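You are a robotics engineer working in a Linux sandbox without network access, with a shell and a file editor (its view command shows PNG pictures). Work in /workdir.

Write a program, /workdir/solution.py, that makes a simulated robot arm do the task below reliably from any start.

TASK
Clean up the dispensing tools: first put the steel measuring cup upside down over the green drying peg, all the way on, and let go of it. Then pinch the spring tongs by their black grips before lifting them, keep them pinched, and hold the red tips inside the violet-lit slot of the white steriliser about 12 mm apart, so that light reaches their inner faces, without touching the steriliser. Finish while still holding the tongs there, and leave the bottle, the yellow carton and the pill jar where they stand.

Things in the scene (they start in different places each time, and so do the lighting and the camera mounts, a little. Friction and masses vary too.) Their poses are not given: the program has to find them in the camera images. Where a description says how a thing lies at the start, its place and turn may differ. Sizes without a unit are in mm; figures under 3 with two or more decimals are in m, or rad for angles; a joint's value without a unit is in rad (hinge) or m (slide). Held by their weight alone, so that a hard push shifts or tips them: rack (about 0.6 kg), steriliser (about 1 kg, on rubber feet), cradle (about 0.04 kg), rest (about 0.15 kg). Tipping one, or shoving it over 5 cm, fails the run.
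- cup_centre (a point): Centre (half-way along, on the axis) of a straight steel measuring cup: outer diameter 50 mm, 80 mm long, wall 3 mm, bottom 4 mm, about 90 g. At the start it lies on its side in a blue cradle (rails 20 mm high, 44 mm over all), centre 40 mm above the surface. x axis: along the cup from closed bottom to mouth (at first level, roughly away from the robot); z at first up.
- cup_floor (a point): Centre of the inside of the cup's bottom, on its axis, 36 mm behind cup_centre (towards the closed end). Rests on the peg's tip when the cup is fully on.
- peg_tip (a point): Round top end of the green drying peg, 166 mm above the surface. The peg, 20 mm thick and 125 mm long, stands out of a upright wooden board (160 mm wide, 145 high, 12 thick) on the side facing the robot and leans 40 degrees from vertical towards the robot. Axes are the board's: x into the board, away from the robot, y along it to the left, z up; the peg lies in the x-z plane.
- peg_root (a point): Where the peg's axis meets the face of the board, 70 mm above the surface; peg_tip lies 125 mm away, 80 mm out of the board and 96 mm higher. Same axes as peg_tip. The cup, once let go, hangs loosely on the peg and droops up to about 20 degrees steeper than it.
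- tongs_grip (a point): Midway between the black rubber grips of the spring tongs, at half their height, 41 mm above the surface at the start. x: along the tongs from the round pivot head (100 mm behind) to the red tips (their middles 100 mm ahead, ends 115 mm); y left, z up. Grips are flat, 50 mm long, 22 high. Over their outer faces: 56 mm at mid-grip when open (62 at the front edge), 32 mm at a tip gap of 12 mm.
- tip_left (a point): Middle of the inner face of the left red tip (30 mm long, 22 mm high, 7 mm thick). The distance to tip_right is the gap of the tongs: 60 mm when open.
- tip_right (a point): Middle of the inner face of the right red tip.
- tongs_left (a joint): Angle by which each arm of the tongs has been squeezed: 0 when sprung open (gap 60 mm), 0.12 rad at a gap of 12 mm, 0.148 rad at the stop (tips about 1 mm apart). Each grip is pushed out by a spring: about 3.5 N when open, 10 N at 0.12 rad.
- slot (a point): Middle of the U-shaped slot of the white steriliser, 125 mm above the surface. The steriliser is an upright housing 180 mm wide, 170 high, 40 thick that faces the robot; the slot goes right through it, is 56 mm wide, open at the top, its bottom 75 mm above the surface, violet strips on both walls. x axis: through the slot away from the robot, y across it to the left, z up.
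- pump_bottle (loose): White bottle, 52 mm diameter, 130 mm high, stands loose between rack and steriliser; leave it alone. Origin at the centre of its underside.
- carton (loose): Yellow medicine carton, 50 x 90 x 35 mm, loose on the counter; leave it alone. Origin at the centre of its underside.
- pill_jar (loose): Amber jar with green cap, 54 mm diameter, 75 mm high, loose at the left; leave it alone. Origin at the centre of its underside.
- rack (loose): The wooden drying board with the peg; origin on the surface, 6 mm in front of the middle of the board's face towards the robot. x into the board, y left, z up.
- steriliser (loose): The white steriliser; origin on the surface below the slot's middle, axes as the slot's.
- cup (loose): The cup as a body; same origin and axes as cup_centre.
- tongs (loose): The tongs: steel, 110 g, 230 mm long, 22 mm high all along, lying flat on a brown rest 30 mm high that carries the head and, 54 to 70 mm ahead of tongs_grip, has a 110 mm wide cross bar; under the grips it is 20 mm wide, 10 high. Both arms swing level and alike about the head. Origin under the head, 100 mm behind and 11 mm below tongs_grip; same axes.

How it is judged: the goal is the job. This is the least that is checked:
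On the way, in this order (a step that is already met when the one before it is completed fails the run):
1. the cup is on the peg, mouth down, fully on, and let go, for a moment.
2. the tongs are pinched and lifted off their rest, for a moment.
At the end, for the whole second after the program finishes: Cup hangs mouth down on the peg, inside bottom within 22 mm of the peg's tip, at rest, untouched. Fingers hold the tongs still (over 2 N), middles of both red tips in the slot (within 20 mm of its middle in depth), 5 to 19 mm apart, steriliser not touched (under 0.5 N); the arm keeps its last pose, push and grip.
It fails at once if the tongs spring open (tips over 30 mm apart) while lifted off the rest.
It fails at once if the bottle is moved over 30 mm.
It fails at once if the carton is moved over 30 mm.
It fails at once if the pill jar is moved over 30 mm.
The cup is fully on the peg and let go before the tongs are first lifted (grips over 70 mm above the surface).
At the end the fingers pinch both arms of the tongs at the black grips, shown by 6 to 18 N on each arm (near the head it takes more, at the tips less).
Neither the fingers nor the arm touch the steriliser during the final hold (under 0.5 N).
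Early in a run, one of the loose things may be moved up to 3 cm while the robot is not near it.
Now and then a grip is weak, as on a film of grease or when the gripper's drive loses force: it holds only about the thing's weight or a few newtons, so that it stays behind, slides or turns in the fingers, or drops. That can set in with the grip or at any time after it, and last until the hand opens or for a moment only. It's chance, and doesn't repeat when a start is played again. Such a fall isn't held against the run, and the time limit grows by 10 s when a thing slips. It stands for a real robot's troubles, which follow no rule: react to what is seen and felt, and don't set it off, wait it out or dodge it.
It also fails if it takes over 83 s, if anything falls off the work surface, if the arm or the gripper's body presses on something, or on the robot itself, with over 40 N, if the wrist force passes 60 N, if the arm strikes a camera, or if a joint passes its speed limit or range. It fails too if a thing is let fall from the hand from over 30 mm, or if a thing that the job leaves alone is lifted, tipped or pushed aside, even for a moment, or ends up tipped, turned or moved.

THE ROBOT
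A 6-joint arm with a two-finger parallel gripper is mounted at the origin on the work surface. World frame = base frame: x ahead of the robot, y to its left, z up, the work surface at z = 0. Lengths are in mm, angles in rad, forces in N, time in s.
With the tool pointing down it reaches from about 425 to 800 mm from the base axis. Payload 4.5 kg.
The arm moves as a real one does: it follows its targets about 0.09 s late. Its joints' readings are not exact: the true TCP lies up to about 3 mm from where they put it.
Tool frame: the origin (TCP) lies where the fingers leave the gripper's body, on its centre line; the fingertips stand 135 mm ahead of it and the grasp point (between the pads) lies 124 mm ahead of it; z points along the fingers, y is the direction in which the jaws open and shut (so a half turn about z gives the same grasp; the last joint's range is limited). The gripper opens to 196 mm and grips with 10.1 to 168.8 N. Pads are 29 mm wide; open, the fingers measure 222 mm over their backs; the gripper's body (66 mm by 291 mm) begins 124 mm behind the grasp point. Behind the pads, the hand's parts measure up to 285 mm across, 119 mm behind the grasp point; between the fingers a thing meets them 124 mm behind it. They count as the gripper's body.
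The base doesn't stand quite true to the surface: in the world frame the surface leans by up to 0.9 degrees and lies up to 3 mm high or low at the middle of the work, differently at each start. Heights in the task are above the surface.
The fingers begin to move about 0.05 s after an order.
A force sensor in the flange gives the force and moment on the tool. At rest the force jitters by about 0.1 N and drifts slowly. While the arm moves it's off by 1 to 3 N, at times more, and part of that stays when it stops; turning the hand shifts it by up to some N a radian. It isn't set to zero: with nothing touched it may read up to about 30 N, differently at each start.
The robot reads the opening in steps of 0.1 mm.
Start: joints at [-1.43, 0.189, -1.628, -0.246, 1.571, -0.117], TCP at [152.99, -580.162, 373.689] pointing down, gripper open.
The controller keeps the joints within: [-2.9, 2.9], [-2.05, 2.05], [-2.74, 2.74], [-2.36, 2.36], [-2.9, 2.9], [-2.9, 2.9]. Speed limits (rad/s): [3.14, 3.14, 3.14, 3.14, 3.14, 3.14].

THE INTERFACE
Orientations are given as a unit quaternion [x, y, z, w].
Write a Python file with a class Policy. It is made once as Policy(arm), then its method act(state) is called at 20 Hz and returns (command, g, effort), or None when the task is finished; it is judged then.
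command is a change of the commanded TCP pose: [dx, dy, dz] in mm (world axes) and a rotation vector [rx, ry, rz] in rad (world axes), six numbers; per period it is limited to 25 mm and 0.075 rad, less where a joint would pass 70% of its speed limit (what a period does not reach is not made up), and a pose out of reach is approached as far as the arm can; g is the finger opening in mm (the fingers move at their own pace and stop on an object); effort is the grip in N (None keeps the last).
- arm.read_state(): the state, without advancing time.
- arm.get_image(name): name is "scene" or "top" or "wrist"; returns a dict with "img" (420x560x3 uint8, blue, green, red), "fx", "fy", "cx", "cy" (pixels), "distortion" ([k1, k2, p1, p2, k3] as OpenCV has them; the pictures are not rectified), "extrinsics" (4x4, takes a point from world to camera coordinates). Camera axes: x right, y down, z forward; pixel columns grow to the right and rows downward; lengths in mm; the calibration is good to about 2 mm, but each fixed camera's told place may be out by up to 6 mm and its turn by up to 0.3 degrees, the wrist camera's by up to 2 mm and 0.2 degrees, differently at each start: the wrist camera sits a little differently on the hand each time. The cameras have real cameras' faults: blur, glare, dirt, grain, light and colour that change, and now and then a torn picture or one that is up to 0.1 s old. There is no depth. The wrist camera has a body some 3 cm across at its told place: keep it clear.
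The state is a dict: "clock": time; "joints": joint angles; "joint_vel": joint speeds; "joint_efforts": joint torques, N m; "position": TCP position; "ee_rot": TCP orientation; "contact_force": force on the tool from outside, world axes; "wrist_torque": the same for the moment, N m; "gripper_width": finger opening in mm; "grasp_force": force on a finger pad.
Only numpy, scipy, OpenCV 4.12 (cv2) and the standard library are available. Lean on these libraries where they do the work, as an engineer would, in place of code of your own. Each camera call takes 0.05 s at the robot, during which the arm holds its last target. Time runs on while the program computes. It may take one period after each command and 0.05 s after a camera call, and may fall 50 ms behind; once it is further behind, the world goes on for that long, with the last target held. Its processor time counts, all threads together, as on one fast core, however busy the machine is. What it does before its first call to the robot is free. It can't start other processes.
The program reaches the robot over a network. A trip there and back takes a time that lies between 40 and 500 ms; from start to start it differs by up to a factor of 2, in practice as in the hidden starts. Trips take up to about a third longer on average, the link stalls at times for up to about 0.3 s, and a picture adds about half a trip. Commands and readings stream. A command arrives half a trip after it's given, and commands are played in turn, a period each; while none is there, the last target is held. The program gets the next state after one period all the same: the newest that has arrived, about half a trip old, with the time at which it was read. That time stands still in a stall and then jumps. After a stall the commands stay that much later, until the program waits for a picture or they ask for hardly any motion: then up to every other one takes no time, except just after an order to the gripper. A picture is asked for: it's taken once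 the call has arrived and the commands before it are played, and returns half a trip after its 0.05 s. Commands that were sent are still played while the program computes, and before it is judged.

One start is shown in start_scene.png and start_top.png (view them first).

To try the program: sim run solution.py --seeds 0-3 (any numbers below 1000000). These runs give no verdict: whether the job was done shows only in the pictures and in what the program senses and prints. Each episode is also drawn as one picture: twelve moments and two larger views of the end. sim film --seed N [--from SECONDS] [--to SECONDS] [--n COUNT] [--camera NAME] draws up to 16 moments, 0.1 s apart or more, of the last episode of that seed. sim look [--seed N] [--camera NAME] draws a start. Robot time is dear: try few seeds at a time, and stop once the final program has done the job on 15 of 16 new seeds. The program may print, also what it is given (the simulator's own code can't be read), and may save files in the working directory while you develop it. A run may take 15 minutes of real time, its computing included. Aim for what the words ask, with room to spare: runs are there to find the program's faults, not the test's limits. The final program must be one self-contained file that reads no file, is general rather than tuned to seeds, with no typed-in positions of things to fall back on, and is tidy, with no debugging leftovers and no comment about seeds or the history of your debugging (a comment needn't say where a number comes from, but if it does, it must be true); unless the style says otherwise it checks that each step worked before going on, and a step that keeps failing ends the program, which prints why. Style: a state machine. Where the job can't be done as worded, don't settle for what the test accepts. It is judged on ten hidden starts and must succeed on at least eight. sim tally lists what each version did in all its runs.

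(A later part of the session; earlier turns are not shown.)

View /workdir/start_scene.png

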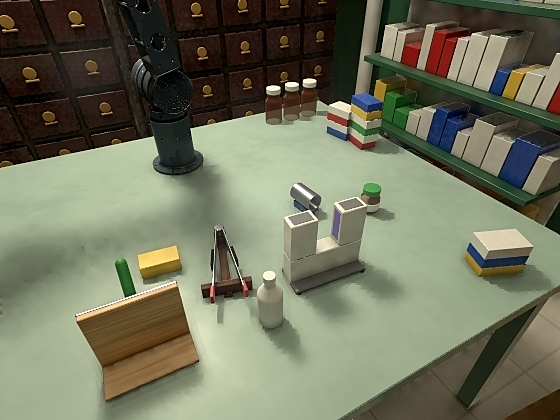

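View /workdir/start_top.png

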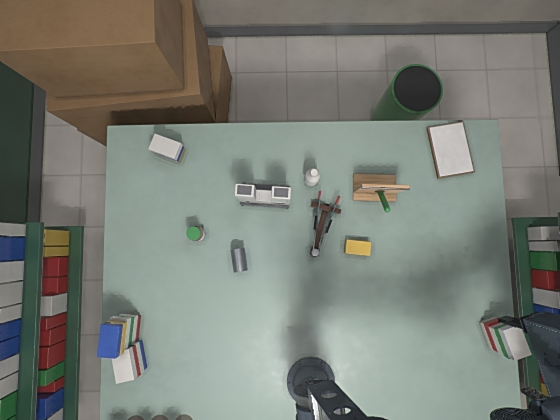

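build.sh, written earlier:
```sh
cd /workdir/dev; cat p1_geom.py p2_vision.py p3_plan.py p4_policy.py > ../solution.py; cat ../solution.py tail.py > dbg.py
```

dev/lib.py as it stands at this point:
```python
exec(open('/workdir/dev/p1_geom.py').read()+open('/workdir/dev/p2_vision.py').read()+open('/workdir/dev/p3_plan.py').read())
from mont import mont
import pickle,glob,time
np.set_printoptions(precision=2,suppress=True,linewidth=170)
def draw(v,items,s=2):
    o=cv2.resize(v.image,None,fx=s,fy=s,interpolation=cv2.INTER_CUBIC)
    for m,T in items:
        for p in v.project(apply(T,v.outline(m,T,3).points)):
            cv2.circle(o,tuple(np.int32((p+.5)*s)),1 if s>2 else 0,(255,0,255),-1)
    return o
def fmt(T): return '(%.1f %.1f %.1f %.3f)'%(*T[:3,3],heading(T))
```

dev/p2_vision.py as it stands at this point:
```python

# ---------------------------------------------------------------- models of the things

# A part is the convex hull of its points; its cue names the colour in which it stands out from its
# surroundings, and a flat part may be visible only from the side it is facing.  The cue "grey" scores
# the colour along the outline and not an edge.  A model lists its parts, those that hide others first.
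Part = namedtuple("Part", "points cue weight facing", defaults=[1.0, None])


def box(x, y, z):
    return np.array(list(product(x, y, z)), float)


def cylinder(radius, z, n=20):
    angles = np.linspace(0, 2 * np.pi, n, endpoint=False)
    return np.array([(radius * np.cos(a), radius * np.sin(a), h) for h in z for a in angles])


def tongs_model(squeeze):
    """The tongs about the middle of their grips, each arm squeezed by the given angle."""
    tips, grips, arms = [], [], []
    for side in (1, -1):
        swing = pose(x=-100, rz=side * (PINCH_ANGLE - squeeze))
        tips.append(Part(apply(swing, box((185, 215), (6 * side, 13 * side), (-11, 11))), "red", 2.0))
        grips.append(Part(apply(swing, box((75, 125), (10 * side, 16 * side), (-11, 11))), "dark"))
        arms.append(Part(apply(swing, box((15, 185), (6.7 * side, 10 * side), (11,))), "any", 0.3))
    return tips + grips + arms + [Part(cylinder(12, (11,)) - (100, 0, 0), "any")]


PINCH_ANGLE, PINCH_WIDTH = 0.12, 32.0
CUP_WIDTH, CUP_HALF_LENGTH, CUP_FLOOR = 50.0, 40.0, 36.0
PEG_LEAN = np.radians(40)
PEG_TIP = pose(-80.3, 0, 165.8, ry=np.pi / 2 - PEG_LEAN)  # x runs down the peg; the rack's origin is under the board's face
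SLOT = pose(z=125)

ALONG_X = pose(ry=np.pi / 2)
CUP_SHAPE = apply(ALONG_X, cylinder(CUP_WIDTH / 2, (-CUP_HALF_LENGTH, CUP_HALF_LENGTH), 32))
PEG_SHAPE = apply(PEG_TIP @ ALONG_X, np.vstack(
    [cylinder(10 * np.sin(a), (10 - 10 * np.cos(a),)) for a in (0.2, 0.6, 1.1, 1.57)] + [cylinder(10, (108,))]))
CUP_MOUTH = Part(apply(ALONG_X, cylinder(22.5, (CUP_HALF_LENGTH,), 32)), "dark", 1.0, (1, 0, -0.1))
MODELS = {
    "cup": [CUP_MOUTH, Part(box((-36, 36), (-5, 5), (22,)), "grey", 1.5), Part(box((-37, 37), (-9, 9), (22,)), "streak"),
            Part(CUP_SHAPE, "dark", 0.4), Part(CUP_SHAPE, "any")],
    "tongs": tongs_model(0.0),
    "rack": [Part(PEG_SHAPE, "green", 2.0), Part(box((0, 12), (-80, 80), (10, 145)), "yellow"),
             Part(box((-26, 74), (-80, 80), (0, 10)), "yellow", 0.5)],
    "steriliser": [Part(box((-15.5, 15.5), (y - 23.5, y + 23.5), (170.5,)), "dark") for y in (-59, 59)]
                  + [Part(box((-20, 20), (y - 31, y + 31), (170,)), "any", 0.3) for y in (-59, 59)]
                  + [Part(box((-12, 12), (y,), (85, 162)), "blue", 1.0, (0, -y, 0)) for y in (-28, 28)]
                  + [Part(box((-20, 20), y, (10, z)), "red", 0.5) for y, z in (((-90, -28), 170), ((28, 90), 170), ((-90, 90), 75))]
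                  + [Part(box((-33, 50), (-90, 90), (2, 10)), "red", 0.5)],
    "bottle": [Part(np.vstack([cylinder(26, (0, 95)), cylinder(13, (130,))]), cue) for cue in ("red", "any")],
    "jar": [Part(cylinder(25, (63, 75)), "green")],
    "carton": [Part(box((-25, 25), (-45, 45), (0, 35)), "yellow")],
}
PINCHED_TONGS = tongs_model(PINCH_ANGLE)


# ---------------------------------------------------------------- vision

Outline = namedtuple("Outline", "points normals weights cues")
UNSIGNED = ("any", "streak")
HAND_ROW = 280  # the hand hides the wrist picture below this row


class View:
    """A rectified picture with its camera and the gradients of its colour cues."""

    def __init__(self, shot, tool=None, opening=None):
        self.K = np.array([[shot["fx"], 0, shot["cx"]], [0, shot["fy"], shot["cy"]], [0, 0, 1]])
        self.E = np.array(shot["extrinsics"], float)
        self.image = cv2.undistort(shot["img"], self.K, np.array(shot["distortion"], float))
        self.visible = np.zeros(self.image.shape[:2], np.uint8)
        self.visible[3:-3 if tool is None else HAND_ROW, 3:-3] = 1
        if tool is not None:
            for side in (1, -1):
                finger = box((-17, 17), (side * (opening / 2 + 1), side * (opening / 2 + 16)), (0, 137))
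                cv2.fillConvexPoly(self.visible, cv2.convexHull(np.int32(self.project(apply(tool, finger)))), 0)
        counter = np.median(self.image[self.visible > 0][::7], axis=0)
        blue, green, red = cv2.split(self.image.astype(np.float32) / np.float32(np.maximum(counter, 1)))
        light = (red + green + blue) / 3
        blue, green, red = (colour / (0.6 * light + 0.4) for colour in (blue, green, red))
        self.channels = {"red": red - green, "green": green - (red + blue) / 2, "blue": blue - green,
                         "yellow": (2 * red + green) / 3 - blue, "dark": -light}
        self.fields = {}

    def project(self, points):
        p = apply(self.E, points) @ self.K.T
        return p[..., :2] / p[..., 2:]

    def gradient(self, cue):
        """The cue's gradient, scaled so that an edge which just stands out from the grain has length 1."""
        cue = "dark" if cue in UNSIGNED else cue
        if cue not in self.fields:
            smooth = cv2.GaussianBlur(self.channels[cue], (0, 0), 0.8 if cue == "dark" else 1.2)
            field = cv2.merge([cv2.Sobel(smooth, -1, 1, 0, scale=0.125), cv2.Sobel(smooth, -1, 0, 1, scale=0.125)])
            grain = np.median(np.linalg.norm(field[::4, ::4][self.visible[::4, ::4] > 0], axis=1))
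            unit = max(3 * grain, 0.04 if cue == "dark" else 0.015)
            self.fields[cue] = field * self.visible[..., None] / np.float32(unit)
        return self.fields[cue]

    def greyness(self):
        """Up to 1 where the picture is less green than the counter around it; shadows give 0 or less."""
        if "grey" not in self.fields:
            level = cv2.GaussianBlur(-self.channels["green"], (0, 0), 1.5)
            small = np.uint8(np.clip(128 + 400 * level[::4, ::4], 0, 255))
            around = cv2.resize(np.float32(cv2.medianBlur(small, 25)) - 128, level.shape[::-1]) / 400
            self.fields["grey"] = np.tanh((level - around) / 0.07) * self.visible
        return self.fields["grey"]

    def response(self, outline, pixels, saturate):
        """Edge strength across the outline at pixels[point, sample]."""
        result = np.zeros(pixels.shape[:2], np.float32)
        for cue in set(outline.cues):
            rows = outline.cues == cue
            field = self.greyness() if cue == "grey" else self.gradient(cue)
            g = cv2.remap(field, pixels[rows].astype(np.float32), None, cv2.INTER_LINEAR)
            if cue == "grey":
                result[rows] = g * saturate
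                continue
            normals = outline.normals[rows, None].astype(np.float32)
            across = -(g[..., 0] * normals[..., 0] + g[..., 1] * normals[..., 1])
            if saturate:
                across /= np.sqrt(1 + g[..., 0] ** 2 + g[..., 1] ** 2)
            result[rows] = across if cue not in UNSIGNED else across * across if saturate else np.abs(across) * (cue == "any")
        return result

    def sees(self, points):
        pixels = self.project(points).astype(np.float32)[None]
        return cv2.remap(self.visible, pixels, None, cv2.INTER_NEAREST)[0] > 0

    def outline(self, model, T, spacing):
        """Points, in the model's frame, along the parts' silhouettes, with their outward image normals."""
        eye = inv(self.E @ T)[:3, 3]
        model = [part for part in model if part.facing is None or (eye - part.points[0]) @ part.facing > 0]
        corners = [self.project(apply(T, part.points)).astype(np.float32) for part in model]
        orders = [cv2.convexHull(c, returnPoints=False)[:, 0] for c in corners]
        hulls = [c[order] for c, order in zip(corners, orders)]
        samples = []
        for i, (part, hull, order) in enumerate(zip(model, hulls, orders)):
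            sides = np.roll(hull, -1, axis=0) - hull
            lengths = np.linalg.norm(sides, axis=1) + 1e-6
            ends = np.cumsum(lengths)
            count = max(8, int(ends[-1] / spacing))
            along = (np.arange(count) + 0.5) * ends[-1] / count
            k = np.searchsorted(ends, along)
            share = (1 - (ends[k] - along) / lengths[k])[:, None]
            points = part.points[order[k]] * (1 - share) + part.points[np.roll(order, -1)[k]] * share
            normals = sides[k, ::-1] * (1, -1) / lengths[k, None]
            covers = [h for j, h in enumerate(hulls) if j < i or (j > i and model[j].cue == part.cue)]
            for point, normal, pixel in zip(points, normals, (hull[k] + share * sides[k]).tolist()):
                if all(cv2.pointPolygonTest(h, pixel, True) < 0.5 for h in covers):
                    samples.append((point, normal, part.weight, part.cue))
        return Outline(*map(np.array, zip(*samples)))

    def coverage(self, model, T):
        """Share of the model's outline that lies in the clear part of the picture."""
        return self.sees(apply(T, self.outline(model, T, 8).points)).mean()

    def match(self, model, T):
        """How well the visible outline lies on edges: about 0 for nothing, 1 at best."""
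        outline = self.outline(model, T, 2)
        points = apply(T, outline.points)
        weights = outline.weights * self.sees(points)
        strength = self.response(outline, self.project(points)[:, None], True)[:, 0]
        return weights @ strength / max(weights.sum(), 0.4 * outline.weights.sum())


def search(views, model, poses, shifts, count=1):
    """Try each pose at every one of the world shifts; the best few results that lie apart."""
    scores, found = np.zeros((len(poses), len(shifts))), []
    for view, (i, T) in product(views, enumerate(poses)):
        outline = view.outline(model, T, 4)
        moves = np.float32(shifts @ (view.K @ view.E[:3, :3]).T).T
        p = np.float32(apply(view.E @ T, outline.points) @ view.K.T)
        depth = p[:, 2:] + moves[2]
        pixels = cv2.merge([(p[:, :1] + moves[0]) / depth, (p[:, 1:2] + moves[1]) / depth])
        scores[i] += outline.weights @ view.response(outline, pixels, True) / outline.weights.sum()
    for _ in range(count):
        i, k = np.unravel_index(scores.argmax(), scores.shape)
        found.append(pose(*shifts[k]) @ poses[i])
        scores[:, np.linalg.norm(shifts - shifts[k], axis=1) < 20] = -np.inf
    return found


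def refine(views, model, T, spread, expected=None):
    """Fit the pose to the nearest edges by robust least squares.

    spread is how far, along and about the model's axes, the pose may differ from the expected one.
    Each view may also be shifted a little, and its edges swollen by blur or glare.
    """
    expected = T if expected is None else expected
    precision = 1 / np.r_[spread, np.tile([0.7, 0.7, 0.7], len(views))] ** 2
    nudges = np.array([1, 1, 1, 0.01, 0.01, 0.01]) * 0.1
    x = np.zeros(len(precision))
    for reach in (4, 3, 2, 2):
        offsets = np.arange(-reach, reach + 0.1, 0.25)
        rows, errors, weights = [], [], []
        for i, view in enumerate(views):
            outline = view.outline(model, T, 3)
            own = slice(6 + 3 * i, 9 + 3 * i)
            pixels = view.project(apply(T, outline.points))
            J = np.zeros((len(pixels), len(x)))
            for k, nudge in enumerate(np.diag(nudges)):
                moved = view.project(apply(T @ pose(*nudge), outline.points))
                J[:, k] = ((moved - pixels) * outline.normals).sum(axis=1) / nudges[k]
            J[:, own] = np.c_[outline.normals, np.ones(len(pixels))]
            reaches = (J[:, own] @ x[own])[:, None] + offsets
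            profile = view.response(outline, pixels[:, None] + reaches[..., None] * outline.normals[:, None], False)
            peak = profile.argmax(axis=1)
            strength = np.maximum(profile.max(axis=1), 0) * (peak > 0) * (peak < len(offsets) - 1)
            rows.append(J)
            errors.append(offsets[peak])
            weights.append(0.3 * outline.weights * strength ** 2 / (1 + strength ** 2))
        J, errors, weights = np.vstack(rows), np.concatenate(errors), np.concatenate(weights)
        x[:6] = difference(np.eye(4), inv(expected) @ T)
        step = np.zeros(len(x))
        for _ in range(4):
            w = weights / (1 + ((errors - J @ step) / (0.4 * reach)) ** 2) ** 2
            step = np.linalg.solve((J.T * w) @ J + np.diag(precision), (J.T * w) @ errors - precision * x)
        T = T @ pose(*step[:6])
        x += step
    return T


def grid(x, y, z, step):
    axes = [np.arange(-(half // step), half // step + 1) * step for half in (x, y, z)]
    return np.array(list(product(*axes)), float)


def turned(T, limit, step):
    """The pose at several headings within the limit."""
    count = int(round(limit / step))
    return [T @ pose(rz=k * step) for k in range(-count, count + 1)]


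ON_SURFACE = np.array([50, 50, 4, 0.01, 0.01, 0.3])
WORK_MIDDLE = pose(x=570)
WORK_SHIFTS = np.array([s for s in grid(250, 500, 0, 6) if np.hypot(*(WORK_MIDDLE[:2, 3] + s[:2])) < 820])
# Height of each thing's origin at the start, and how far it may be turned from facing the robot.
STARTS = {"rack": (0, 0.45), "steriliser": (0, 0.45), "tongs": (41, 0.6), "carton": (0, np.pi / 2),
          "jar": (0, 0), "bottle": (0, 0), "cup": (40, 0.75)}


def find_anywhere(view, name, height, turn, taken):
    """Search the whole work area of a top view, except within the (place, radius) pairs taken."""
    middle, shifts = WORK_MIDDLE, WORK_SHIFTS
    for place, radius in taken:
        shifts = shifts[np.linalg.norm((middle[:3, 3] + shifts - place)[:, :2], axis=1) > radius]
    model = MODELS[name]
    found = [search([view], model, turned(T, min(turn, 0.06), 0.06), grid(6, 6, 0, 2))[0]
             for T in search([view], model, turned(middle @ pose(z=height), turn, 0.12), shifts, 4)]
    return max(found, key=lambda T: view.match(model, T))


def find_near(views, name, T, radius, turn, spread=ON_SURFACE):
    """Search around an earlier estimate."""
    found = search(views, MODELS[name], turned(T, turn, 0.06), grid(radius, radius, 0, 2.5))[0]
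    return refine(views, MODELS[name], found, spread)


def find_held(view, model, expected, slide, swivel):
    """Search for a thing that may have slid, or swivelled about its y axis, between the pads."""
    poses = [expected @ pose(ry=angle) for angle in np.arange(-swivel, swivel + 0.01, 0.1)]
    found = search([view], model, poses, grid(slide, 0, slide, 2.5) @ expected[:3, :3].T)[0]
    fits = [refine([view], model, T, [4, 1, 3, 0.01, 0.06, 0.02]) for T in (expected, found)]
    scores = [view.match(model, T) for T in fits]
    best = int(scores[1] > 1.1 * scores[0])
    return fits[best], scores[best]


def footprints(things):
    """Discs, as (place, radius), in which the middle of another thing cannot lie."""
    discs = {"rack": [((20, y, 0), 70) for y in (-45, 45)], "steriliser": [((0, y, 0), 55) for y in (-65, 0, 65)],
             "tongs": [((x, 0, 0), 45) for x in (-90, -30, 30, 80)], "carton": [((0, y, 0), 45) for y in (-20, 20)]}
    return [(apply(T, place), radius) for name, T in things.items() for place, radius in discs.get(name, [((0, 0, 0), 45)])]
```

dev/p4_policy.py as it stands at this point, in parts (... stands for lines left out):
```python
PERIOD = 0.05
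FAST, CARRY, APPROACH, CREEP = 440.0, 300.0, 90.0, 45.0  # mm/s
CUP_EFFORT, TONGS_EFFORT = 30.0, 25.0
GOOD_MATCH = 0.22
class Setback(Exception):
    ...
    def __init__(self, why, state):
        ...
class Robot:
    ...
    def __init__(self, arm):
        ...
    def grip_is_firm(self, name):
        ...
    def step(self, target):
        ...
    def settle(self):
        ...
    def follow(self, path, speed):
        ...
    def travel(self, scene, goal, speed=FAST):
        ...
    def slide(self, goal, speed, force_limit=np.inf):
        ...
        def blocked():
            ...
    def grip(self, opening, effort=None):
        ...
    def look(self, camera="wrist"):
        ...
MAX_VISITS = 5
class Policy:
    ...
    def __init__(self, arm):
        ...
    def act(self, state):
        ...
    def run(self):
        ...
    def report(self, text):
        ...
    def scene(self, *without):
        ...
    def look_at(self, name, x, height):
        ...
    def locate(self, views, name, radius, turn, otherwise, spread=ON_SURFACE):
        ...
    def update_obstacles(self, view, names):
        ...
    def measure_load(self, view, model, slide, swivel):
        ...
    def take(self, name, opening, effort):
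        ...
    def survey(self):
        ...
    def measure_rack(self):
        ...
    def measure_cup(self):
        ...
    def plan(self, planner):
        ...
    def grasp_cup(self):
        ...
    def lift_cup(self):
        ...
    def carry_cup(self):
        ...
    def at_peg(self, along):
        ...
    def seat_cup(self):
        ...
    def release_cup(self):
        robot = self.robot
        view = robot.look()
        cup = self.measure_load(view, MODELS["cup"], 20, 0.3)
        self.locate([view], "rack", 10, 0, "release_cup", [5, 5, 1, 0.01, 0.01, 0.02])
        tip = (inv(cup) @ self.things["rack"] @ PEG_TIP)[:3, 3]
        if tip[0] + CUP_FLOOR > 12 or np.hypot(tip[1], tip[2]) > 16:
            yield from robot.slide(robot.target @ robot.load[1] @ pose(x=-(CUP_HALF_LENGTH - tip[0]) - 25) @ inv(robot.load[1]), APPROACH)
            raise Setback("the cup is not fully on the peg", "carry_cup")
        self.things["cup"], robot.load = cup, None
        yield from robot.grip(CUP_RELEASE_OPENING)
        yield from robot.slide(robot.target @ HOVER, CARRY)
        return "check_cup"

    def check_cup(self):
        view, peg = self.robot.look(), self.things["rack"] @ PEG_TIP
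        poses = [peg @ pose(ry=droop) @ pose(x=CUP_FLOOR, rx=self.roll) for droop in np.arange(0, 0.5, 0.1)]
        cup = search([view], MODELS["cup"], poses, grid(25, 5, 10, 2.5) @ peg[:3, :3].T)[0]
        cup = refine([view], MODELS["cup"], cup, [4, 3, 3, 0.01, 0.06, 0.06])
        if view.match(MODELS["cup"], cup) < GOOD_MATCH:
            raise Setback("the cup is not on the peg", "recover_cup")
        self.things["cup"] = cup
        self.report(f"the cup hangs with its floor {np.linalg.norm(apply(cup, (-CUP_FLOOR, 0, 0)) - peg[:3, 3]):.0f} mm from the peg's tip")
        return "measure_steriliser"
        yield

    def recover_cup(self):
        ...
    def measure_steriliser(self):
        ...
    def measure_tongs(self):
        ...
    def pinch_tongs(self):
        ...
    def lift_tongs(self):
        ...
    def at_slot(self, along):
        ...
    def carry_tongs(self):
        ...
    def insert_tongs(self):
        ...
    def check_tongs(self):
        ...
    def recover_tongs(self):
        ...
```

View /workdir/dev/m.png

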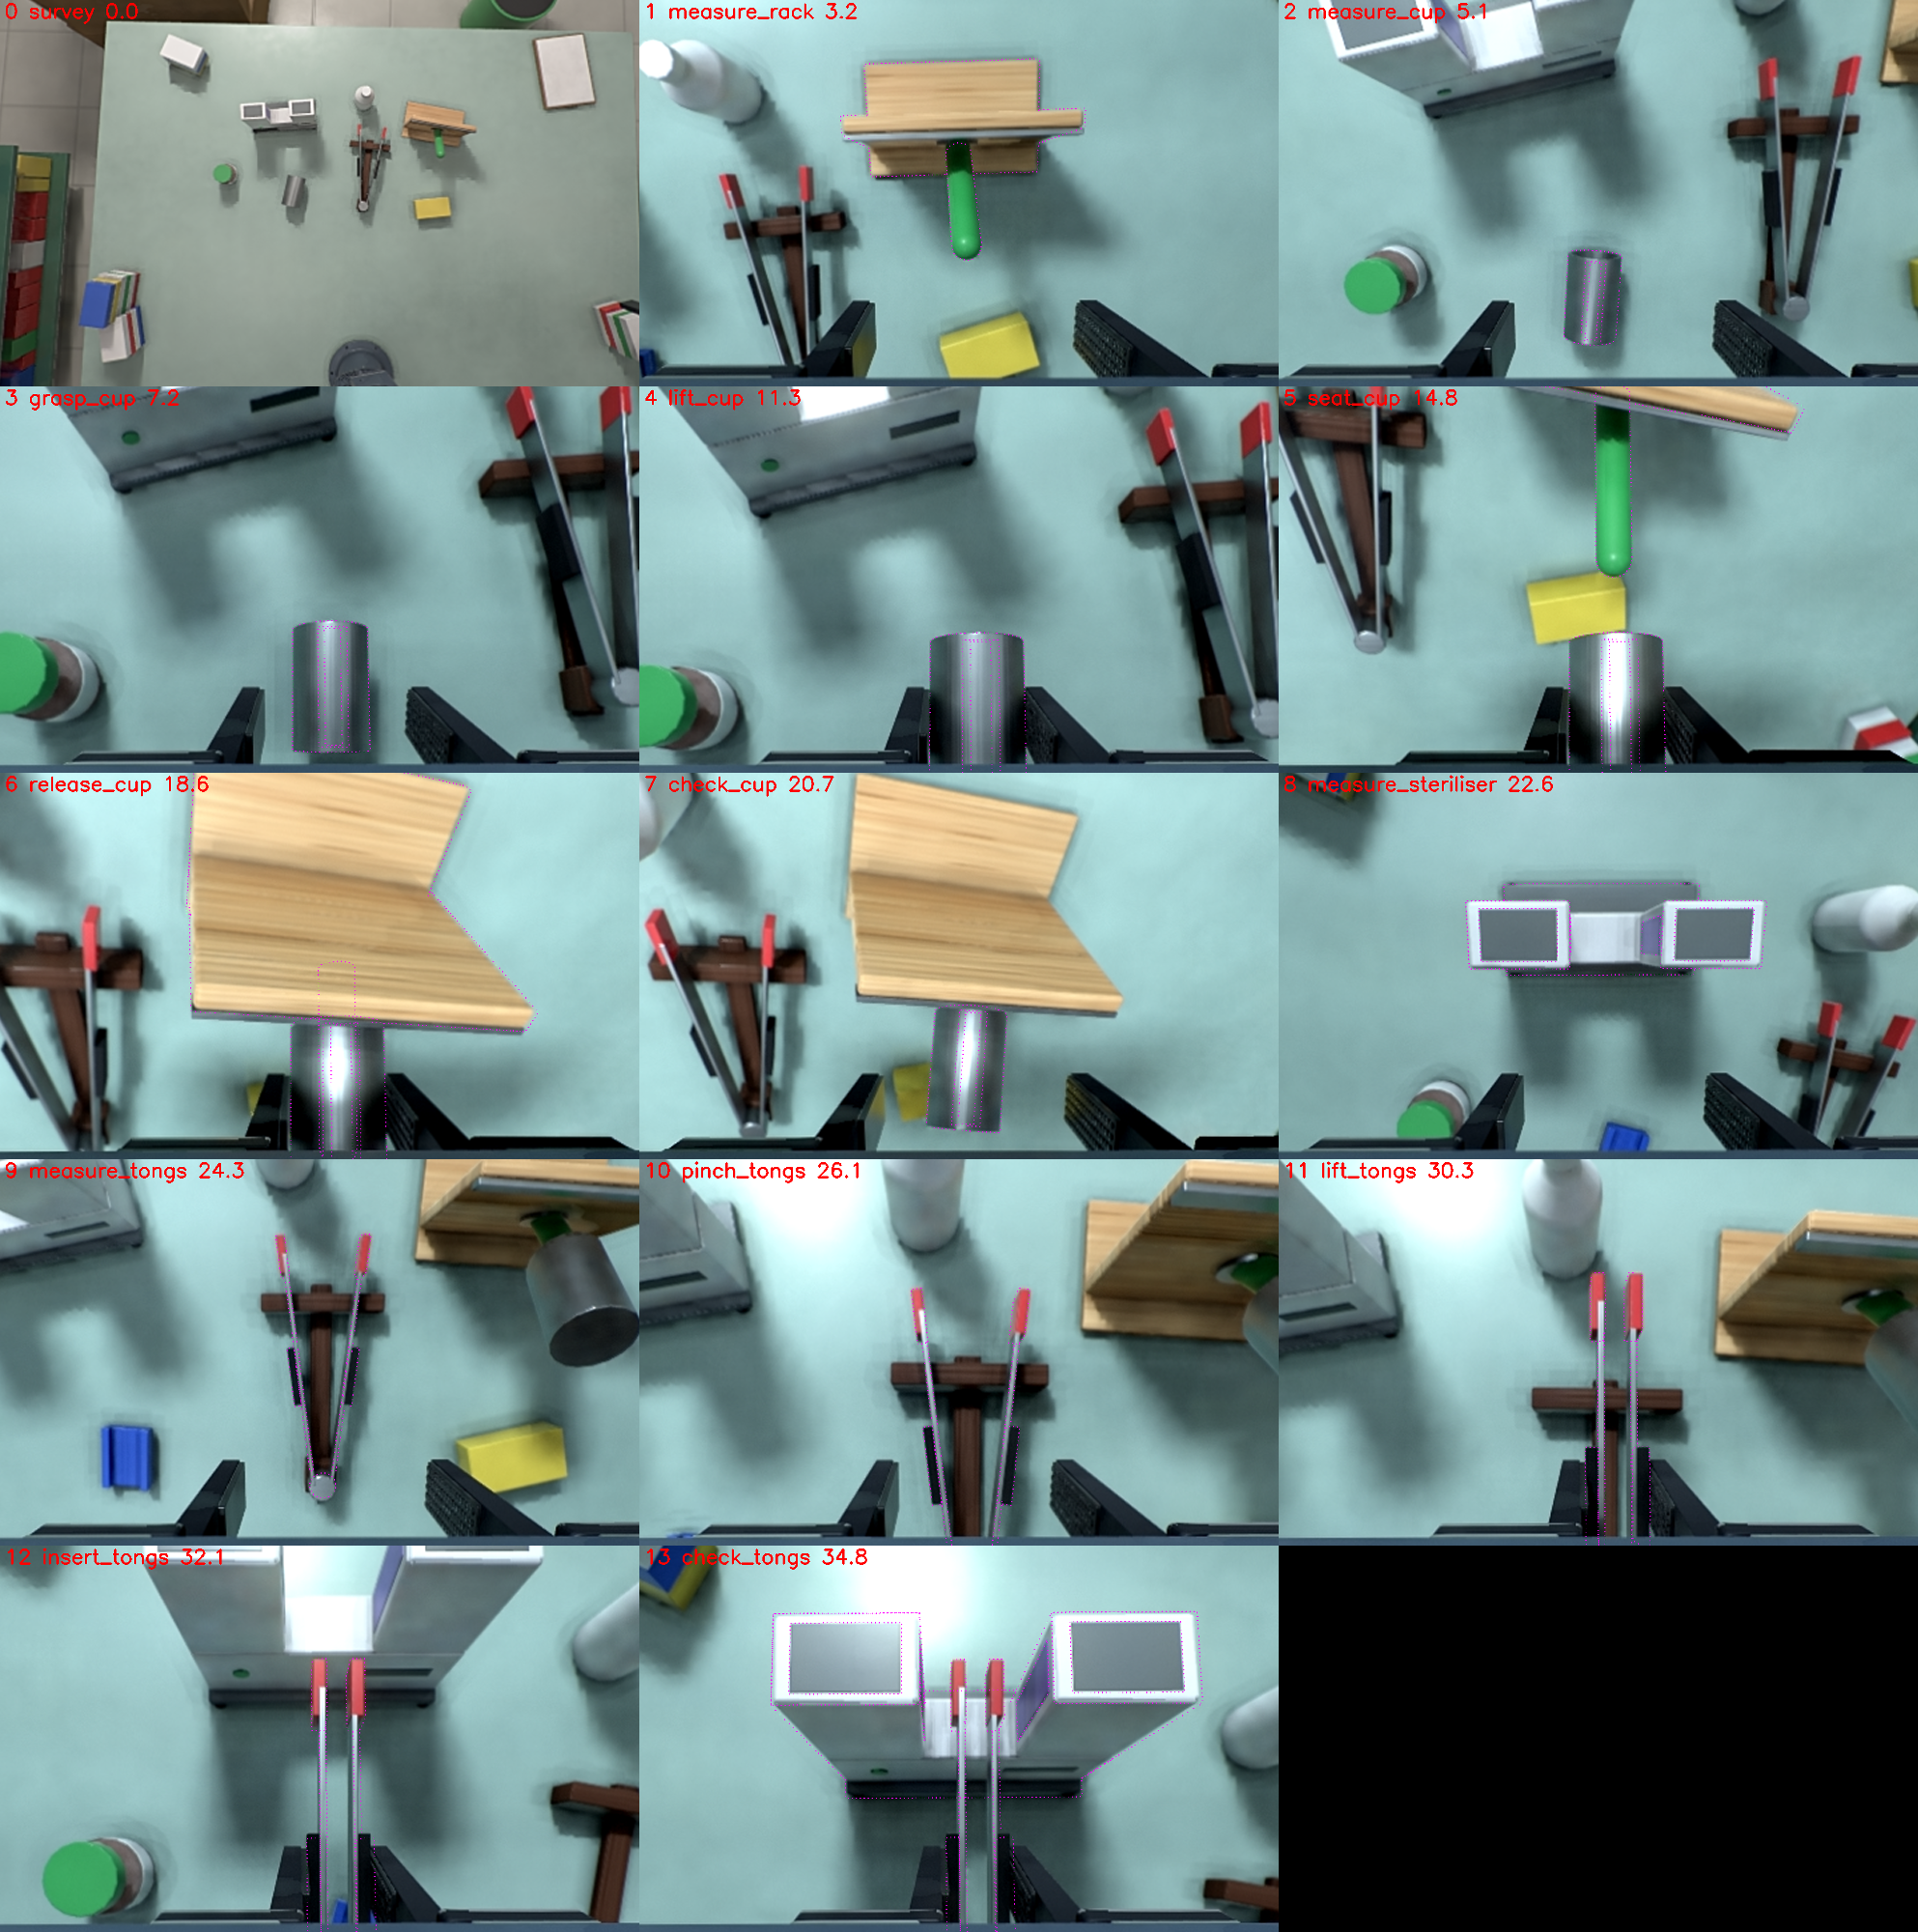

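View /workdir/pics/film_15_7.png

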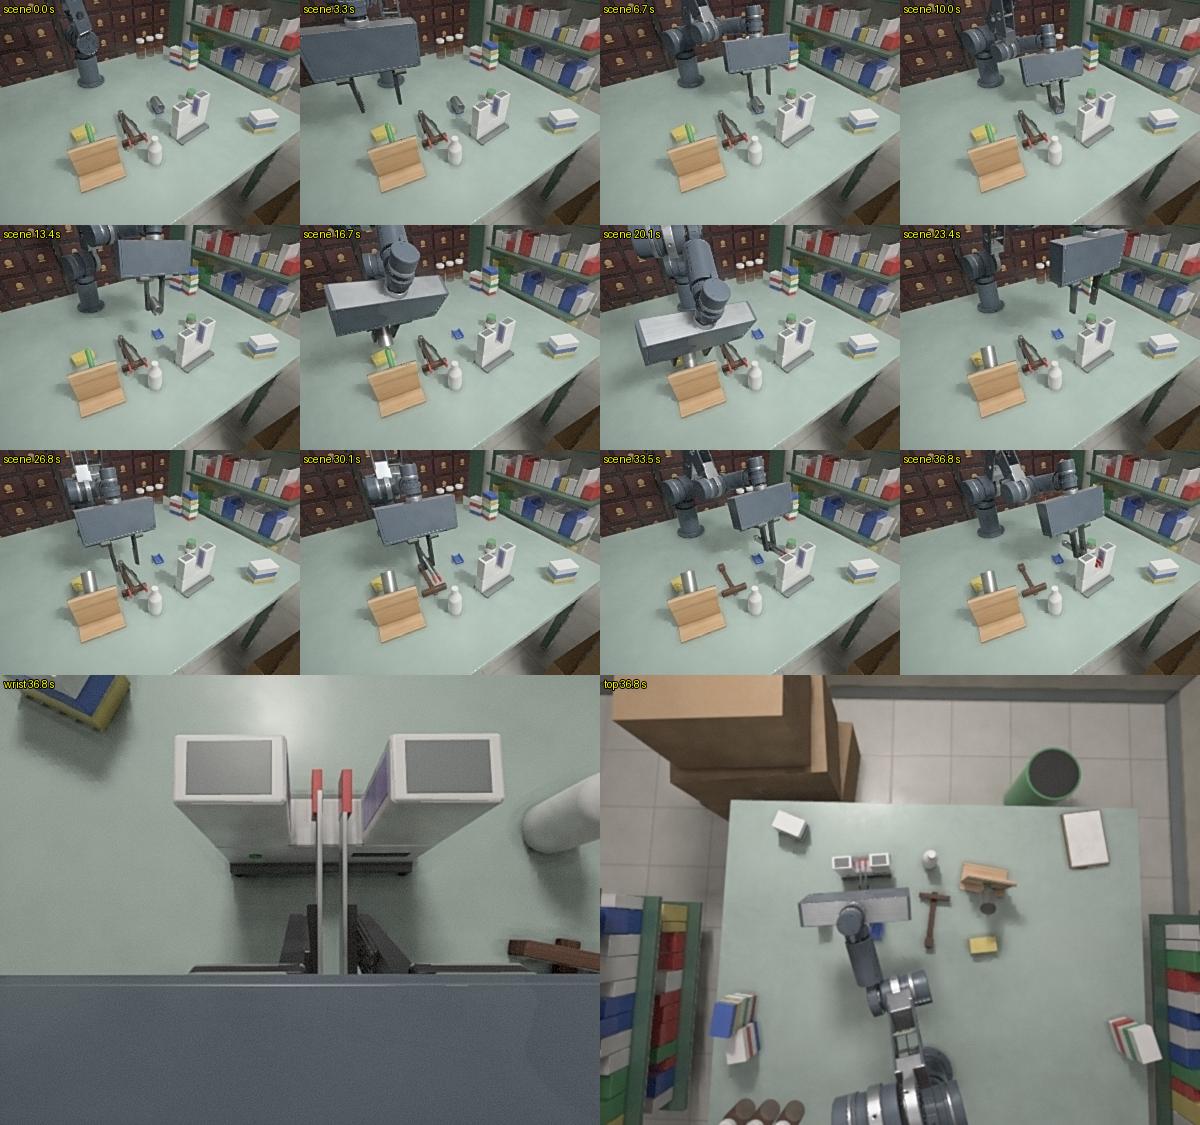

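```bash
cd /workdir/dev; cat > t_z2.py <<'E'
from lib import *
L,shots,fits,things=pickle.load(open('runs/3370.pkl','rb'))
out=[]
for i,m,T in [(10,MODELS['tongs'],[f for f in fits if f[0]==10][0][2]),(11,PINCHED_TONGS,shots[11]['tool']@shots[11]['load'][1]),(12,PINCHED_TONGS,shots[12]['tool']@shots[11]['load'][1]),(13,PINCHED_TONGS,shots[13]['tool']@shots[11]['load'][1])]:
    v=View(shots[i]['shot']);out.append(draw(v,[(m,T)],6)[70*6:285*6,265*6:370*6])
mont(out,'m.png',4,.8)
E
python3 t_z2.py
```

View /workdir/dev/m.png

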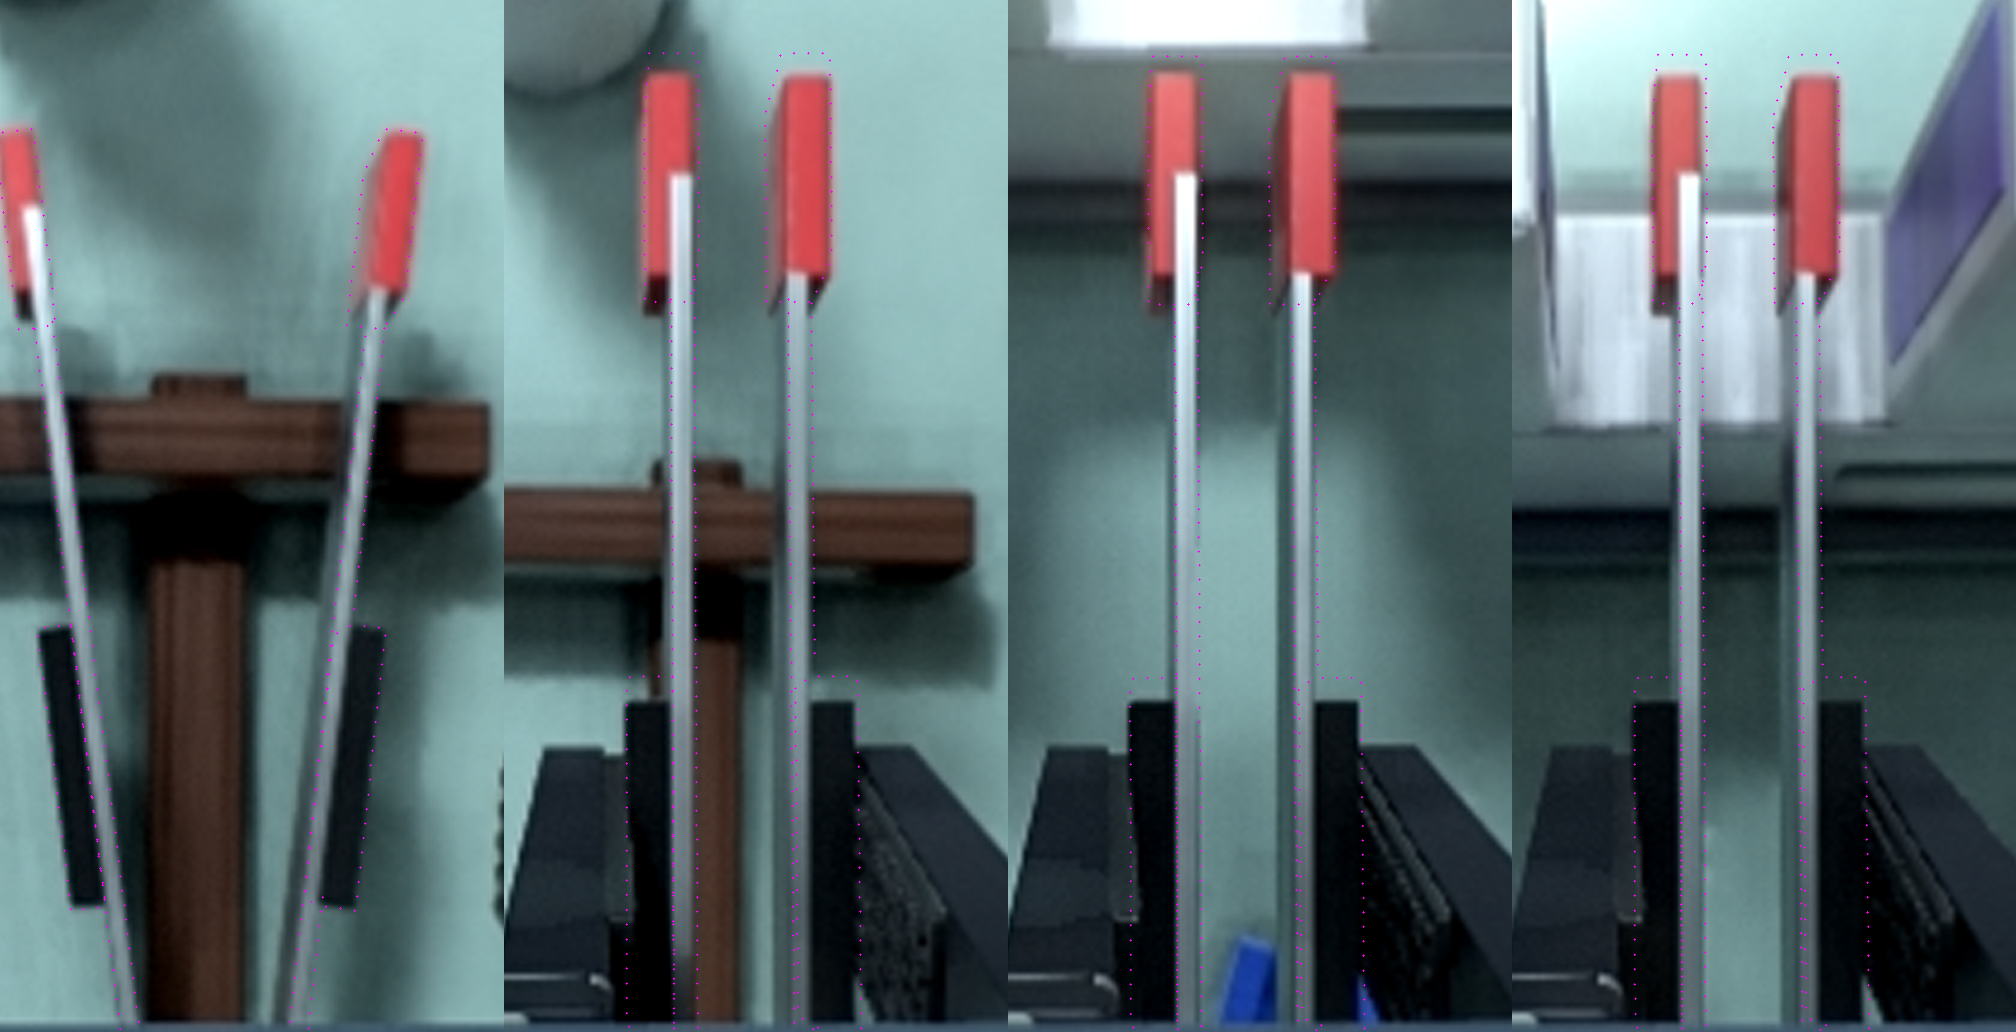

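```bash
cd /workdir/dev; python3 - <<'E'
s=open('p2_vision.py').read()
s=s.replace("(10 * side, 16 * side)","(9 * side, 16 * side)").replace("(6.7 * side, 10 * side)","(6 * side, 9 * side)")
s=s.replace('''        if tool is not None:
            for side in (1, -1):
                finger = box((-17, 17), (side * (opening / 2 + 1), side * (opening / 2 + 16)), (0, 137))
                cv2.fillConvexPoly(self.visible, cv2.convexHull(np.int32(self.project(apply(tool, finger)))), 0)
''','''        if tool is not None:
            for side in (1, -1):
                self.hide(apply(tool, box((-17, 17), (side * (opening / 2 + 1), side * (opening / 2 + 16)), (0, 137))))
''')
s=s.replace('''    def gradient(self''','''    def hide(self, points):
        """Ignore the part of the picture that a convex body covers."""
        cv2.fillConvexPoly(self.visible, cv2.convexHull(np.int32(self.project(points))), 0)
        self.fields = {}

    def gradient(self''')
s=s.replace('''    fits = [refine([view], model, T, [4, 1, 3, 0.01, 0.06, 0.02]) for T in (expected, found)]''','''    fits = [refine([view], model, expected, [4, 1, 0.3, 0.01, 0.005, 0.02]),
            refine([view], model, found, [4, 1, 3, 0.01, 0.06, 0.02])]''')
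s=s.replace("PINCHED_TONGS =",'MODELS["board"] = MODELS["rack"][1:]\nBOARD_TOP = box((-7, 14), (-82, 82), (60, 148))\nPINCHED_TONGS =')
open('p2_vision.py','w').write(s)
s=open('p4_policy.py').read()
s=s.replace('''        cup = self.measure_load(view, MODELS["cup"], 20, 0.3)
        self.locate([view], "rack", 10, 0, "release_cup", [5, 5, 1, 0.01, 0.01, 0.02])
''','''        self.things["rack"] = refine([view], MODELS["board"], self.things["rack"], [5, 5, 1, 0.01, 0.01, 0.02])
        view.hide(apply(self.things["rack"], BOARD_TOP))
        cup = self.measure_load(view, MODELS["cup"], 20, 0.3)
''')
s=s.replace('''        poses = [peg @ pose(ry=droop)''','''        view.hide(apply(self.things["rack"], BOARD_TOP))
        poses = [peg @ pose(ry=droop)''')
open('p4_policy.py','w').write(s)
E
sh build.sh; cd ..; sim run dev/dbg.py --seeds 0-5
```

```text
seed 0: ran (34.38 s, 2.11 s of it while the program computed)
  peaks (forces smoothed over 0.04 s; joint_speed as a share of its limit): {'wrist_N': 8.42, 'joint_speed': 0.55}
  printed:
    tag 6274
      4.2 s    measure_rack rack (633.6 255.2 1.9 y-0.003 p-0.004) d[ 3.6 13.2  1.9] m[0.87]
      5.2 s    measure_cup cup (497.1 177.2 39.6 y0.151 p-0.000) d[-0.9 -2.8 -0.4] m[0.3]
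      7.3 s    grasp_cup cup (491.8 175.8 38.1 y0.151 p-0.001) d[-5.2 -1.4 -1.5] m[0.31, 0.28]
     10.9 s    lift_cup held d[-0.8 -0.5 -0. ] [-0.  0. -0.] m0.30 w50.2 f30.0
     14.1 s    seat_cup held d[-0.5 -0.1 -0. ] [0. 0. 0.] m0.37 w50.2 f30.0
     14.1 s    seat_cup rack (635.3 255.3 4.2 y-0.004 p-0.007) d[ 1.6  0.9 -0.1] m[0.85]
     17.6 s    release_cup held d[-0. -0. -0.] [-0.  0. -0.] m0.27 w50.2 f30.0
     19.4 s  the cup hangs with its floor 11 mm from the peg's tip
     21.3 s    measure_steriliser steriliser (683.6 -218.6 -0.8 y0.075 p-0.000) d[-4.4 -0.6 -0.8] m[0.29]
     22.9 s    measure_tongs tongs (533.9 -43.2 44.0 y-0.414 p-0.001) d[-2.   2.2  3.5] m[0.67]
     24.0 s    pinch_tongs tongs (533.4 -44.6 43.7 y-0.408 p-0.001) d[-0.6 -1.4 -0.3] m[0.68]
     28.1 s    lift_tongs held d[-3.1  0.  -0. ] [-0.   -0.   -0.01] m0.70 w32.2 f9.6
     30.4 s    insert_tongs held d[0.7 0.2 0. ] [-0. -0. -0.] m0.68 w32.2 f9.6
     32.6 s    check_tongs held d[0.  0.1 0. ] [-0. -0.  0.] m0.58 w32.2 f9.6
     32.6 s    check_tongs steriliser (683.2 -218.7 -2.7 y0.082 p-0.004) d[-0.4 -0.1 -1.9] m[0.28]
     33.0 s  done: the tips are [1. 1. 2.] mm from the slot's middle, pinched to 32.2 mm with 9.6 N
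seed 1: ran (33.7 s, 1.92 s of it while the program computed)
  peaks (forces smoothed over 0.04 s; joint_speed as a share of its limit): {'wrist_N': 5.42, 'joint_speed': 0.55}
  printed:
    tag 1790
      3.0 s    measure_rack rack (666.3 -209.0 -0.9 y0.197 p0.007) d[ 2.3 -9.  -0.9] m[0.94]
      4.1 s    measure_cup cup (488.2 -216.2 39.4 y-0.075 p0.000) d[  4.2 -12.2  -0.6] m[0.65]
      5.9 s    grasp_cup cup (487.0 -216.0 37.9 y-0.075 p-0.001) d[-1.2  0.2 -1.5] m[0.64, 0.64]
      9.5 s    lift_cup held d[-0.1  0.7 -0. ] [-0.    0.    0.01] m0.68 w50.3 f30.0
     12.2 s    seat_cup held d[-0.8  0.1 -0. ] [-0.  0. -0.] m0.59 w50.3 f30.0
     12.2 s    seat_cup rack (656.7 -227.0 -1.9 y0.190 p0.015) d[-10.4 -19.1   0.1] m[0.82]
     15.7 s    release_cup held d[-0.   0.1 -0. ] [-0. -0.  0.] m0.50 w50.3 f30.0
     17.6 s  the cup hangs with its floor 12 mm from the peg's tip
     19.6 s    measure_steriliser steriliser (624.8 270.7 -0.9 y-0.019 p-0.002) d[ 4.8 -5.3 -0.9] m[0.82]
     21.3 s    measure_tongs tongs (526.1 -57.3 44.7 y0.126 p0.000) d[-0.3  0.5  3. ] m[0.78]
     22.5 s    pinch_tongs tongs (526.6 -57.7 44.6 y0.130 p0.000) d[ 0.5 -0.3 -0.1] m[0.79]
     26.3 s    lift_tongs held d[-2.8 -0.3  4.9] [0.   0.15 0.02] m0.78 w32.2 f9.6
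     29.9 s    insert_tongs held d[ 1.4 -0.4  0. ] [-0. -0.  0.] m0.74 w32.2 f9.6
     31.9 s    check_tongs held d[-0.7 -0.2  0. ] [-0. -0. -0.] m0.75 w32.2 f9.6
     31.9 s    check_tongs steriliser (623.6 270.1 -0.8 y-0.019 p-0.001) d[-1.2 -0.6  0.1] m[0.66]
     32.3 s  done: the tips are [ 0.  0. -0.] mm from the slot's middle, pinched to 32.2 mm with 9.6 N
seed 2: ran (17.02 s, 1.23 s of it while the program computed)
  peaks (forces smoothed over 0.04 s; joint_speed as a share of its limit): {'wrist_N': 4.72, 'joint_speed': 0.54}
  printed:
    tag 469
      4.1 s    measure_rack rack (673.8 234.3 0.3 y-0.095 p-0.005) d[-10.2   0.3   0.3] m[0.93]
      6.0 s    measure_cup cup (497.2 -200.5 39.0 y-0.053 p-0.000) d[ -6.8 -12.5  -1. ] m[0.65]
      7.8 s    grasp_cup cup (494.6 -200.7 34.1 y-0.051 p-0.002) d[-2.6 -0.2 -4.9] m[0.63, 0.54]
     11.9 s    lift_cup held d[-0.9 -0.4 -0. ] [-0.  0. -0.] m0.54 w50.3 f30.0
     13.3 s  carry_cup: the grip on the cup gave way
seed 3: ran (34.81 s, 2.08 s of it while the program computed)
  peaks (forces smoothed over 0.04 s; joint_speed as a share of its limit): {'wrist_N': 4.74, 'joint_speed': 0.55}
  printed:
    tag 5688
      3.1 s    measure_rack rack (645.9 -214.4 -0.2 y-0.047 p-0.011) d[-2.1  5.6 -0.2] m[0.92]
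      5.0 s    measure_cup cup (490.3 159.6 39.4 y-0.022 p-0.000) d[ 0.3  3.6 -0.6] m[0.66]
      7.0 s    grasp_cup cup (488.2 159.3 35.4 y-0.022 p-0.001) d[-2.2 -0.3 -3.9] m[0.63, 0.65]
     11.2 s    lift_cup held d[-0.8 -0.1 -0. ] [-0.  0. -0.] m0.72 w50.3 f30.0
     14.6 s    seat_cup held d[-0.3 -0.  -0. ] [-0. -0. -0.] m0.69 w50.3 f30.0
     14.6 s    seat_cup rack (628.0 -212.7 -1.2 y-0.051 p-0.014) d[-17.9   1.6  -1. ] m[0.81]
     18.3 s    release_cup held d[-0.   0.1 -0. ] [-0.  0.  0.] m0.63 w50.3 f30.0
     20.3 s  the cup hangs with its floor 10 mm from the peg's tip
     22.2 s    measure_steriliser steriliser (698.3 153.9 -0.3 y-0.096 p-0.015) d[0.7 0.4 1.1] m[0.81]
     23.7 s    measure_tongs tongs (524.2 -12.0 40.8 y-0.296 p0.000) d[-1.7 -0.6  0.3] m[0.79]
     25.0 s    pinch_tongs tongs (524.1 -13.0 40.6 y-0.294 p-0.003) d[-0.  -1.  -0.2] m[0.78]
     29.2 s    lift_tongs held d[-3.9  0.4 -0. ] [ 0. -0.  0.] m0.80 w32.2 f9.4
     30.8 s    insert_tongs held d[1.  0.1 0. ] [-0. -0. -0.] m0.77 w32.2 f9.4
     32.9 s    check_tongs held d[-0.5 -0.  -0. ] [-0. -0. -0.] m0.79 w32.2 f9.4
     32.9 s    check_tongs steriliser (698.2 154.3 0.4 y-0.095 p-0.018) d[-0.1  0.3  0.7] m[0.79]
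     33.4 s  done: the tips are [ 0.  0. -1.] mm from the slot's middle, pinched to 32.2 mm with 9.4 N
seed 4: ran (38.92 s, 1.93 s of it while the program computed)
  peaks (forces smoothed over 0.04 s; joint_speed as a share of its limit): {'wrist_N': 6.48, 'joint_speed': 0.55}
  printed:
    tag 14177
      4.2 s    measure_rack rack (658.4 197.9 1.2 y-0.157 p0.006) d[2.4 3.9 1.2] m[0.93]
      6.1 s    measure_cup cup (480.7 -157.8 39.5 y-0.129 p-0.000) d[ 4.7 -1.8 -0.5] m[0.67]
      8.0 s    grasp_cup cup (480.4 -157.5 38.7 y-0.132 p-0.001) d[-0.3  0.3 -0.8] m[0.67, 0.66]
     12.2 s    lift_cup held d[-0.3 -0.1 -0. ] [-0.  0. -0.] m0.69 w50.2 f30.0
     15.9 s    seat_cup held d[-0.1 -0.1  0. ] [0. 0. 0.] m0.55 w50.2 f30.0
     15.9 s    seat_cup rack (650.3 214.3 0.8 y-0.159 p0.006) d[-8.1 16.4 -0.4] m[0.79]
     19.8 s    release_cup held d[-0.   0.1 -0. ] [ 0. -0.  0.] m0.45 w50.2 f30.0
     21.9 s  the cup hangs with its floor 10 mm from the peg's tip
     24.0 s    measure_steriliser steriliser (639.9 -264.7 1.2 y-0.089 p-0.008) d[-0.7 -0.1 -0.2] m[0.77]
     25.7 s    measure_tongs tongs (563.8 -17.6 44.0 y0.197 p-0.001) d[0.4 0.2 1.5] m[0.75]
     27.2 s    pinch_tongs tongs (563.1 -18.0 44.1 y0.197 p-0.001) d[-0.7 -0.4  0.1] m[0.79]
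     31.2 s    lift_tongs held d[ -0.    0.  -19.5] [-0.   -0.18  0.  ] m0.82 w32.2 f9.3
     34.6 s    insert_tongs held d[ 0.8 -0.3 -0. ] [-0.  0.  0.] m0.82 w32.2 f9.3
     36.8 s    check_tongs held d[-0.8  0.1 -0. ] [-0.  0. -0.] m0.78 w32.2 f9.3
     36.8 s    check_tongs steriliser (639.3 -264.3 1.9 y-0.089 p-0.007) d[-0.6  0.4  0.7] m[0.68]
     37.3 s  done: the tips are [-0. -0. -1.] mm from the slot's middle, pinched to 32.2 mm with 9.3 N
seed 5: ran (22.72 s, 0.93 s of it while the program computed)
  peaks (forces smoothed over 0.04 s; joint_speed as a share of its limit): {'wrist_N': 6.0, 'joint_speed': 0.53}
  printed:
    tag 2752
      2.9 s    measure_rack rack (665.8 -176.3 -2.4 y0.023 p0.001) d[ 21.8 -14.3  -2.4] m[0.94]
      4.7 s    measure_cup cup (457.6 164.4 39.4 y0.014 p-0.000) d[ 1.6 -1.6 -0.6] m[0.68]
      6.3 s    grasp_cup cup (456.5 163.8 36.9 y0.006 p-0.001) d[-1.1 -0.5 -2.5] m[0.66, 0.64]
     10.3 s    lift_cup held d[-0.7 -0.5 -0. ] [-0.  0.  0.] m0.68 w50.3 f30.0
     13.1 s    seat_cup held d[-0.5 -0.1 -0. ] [-0. -0. -0.] m0.67 w50.3 f30.0
     13.1 s    seat_cup rack (666.1 -174.4 -3.0 y0.021 p0.002) d[ 0.3  1.9 -0.6] m[0.94]
     16.8 s    release_cup held d[ 20.4  -0.2 -10. ] [-0.  -0.3 -0. ] m0.72 w50.3 f30.0
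     19.0 s  release_cup: the cup is not fully on the peg
     19.0 s  carry_cup: the peg cannot be reached with the cup held so
seed 0 drawn, picture: /workdir/pics/film_21_0.png
seed 1 drawn, picture: /workdir/pics/film_21_1.png
seed 2 drawn, picture: /workdir/pics/film_21_2.png
seed 3 drawn, picture: /workdir/pics/film_21_3.png
seed 4 drawn, picture: /workdir/pics/film_21_4.png
seed 5 drawn, picture: /workdir/pics/film_21_5.png
6 run
```

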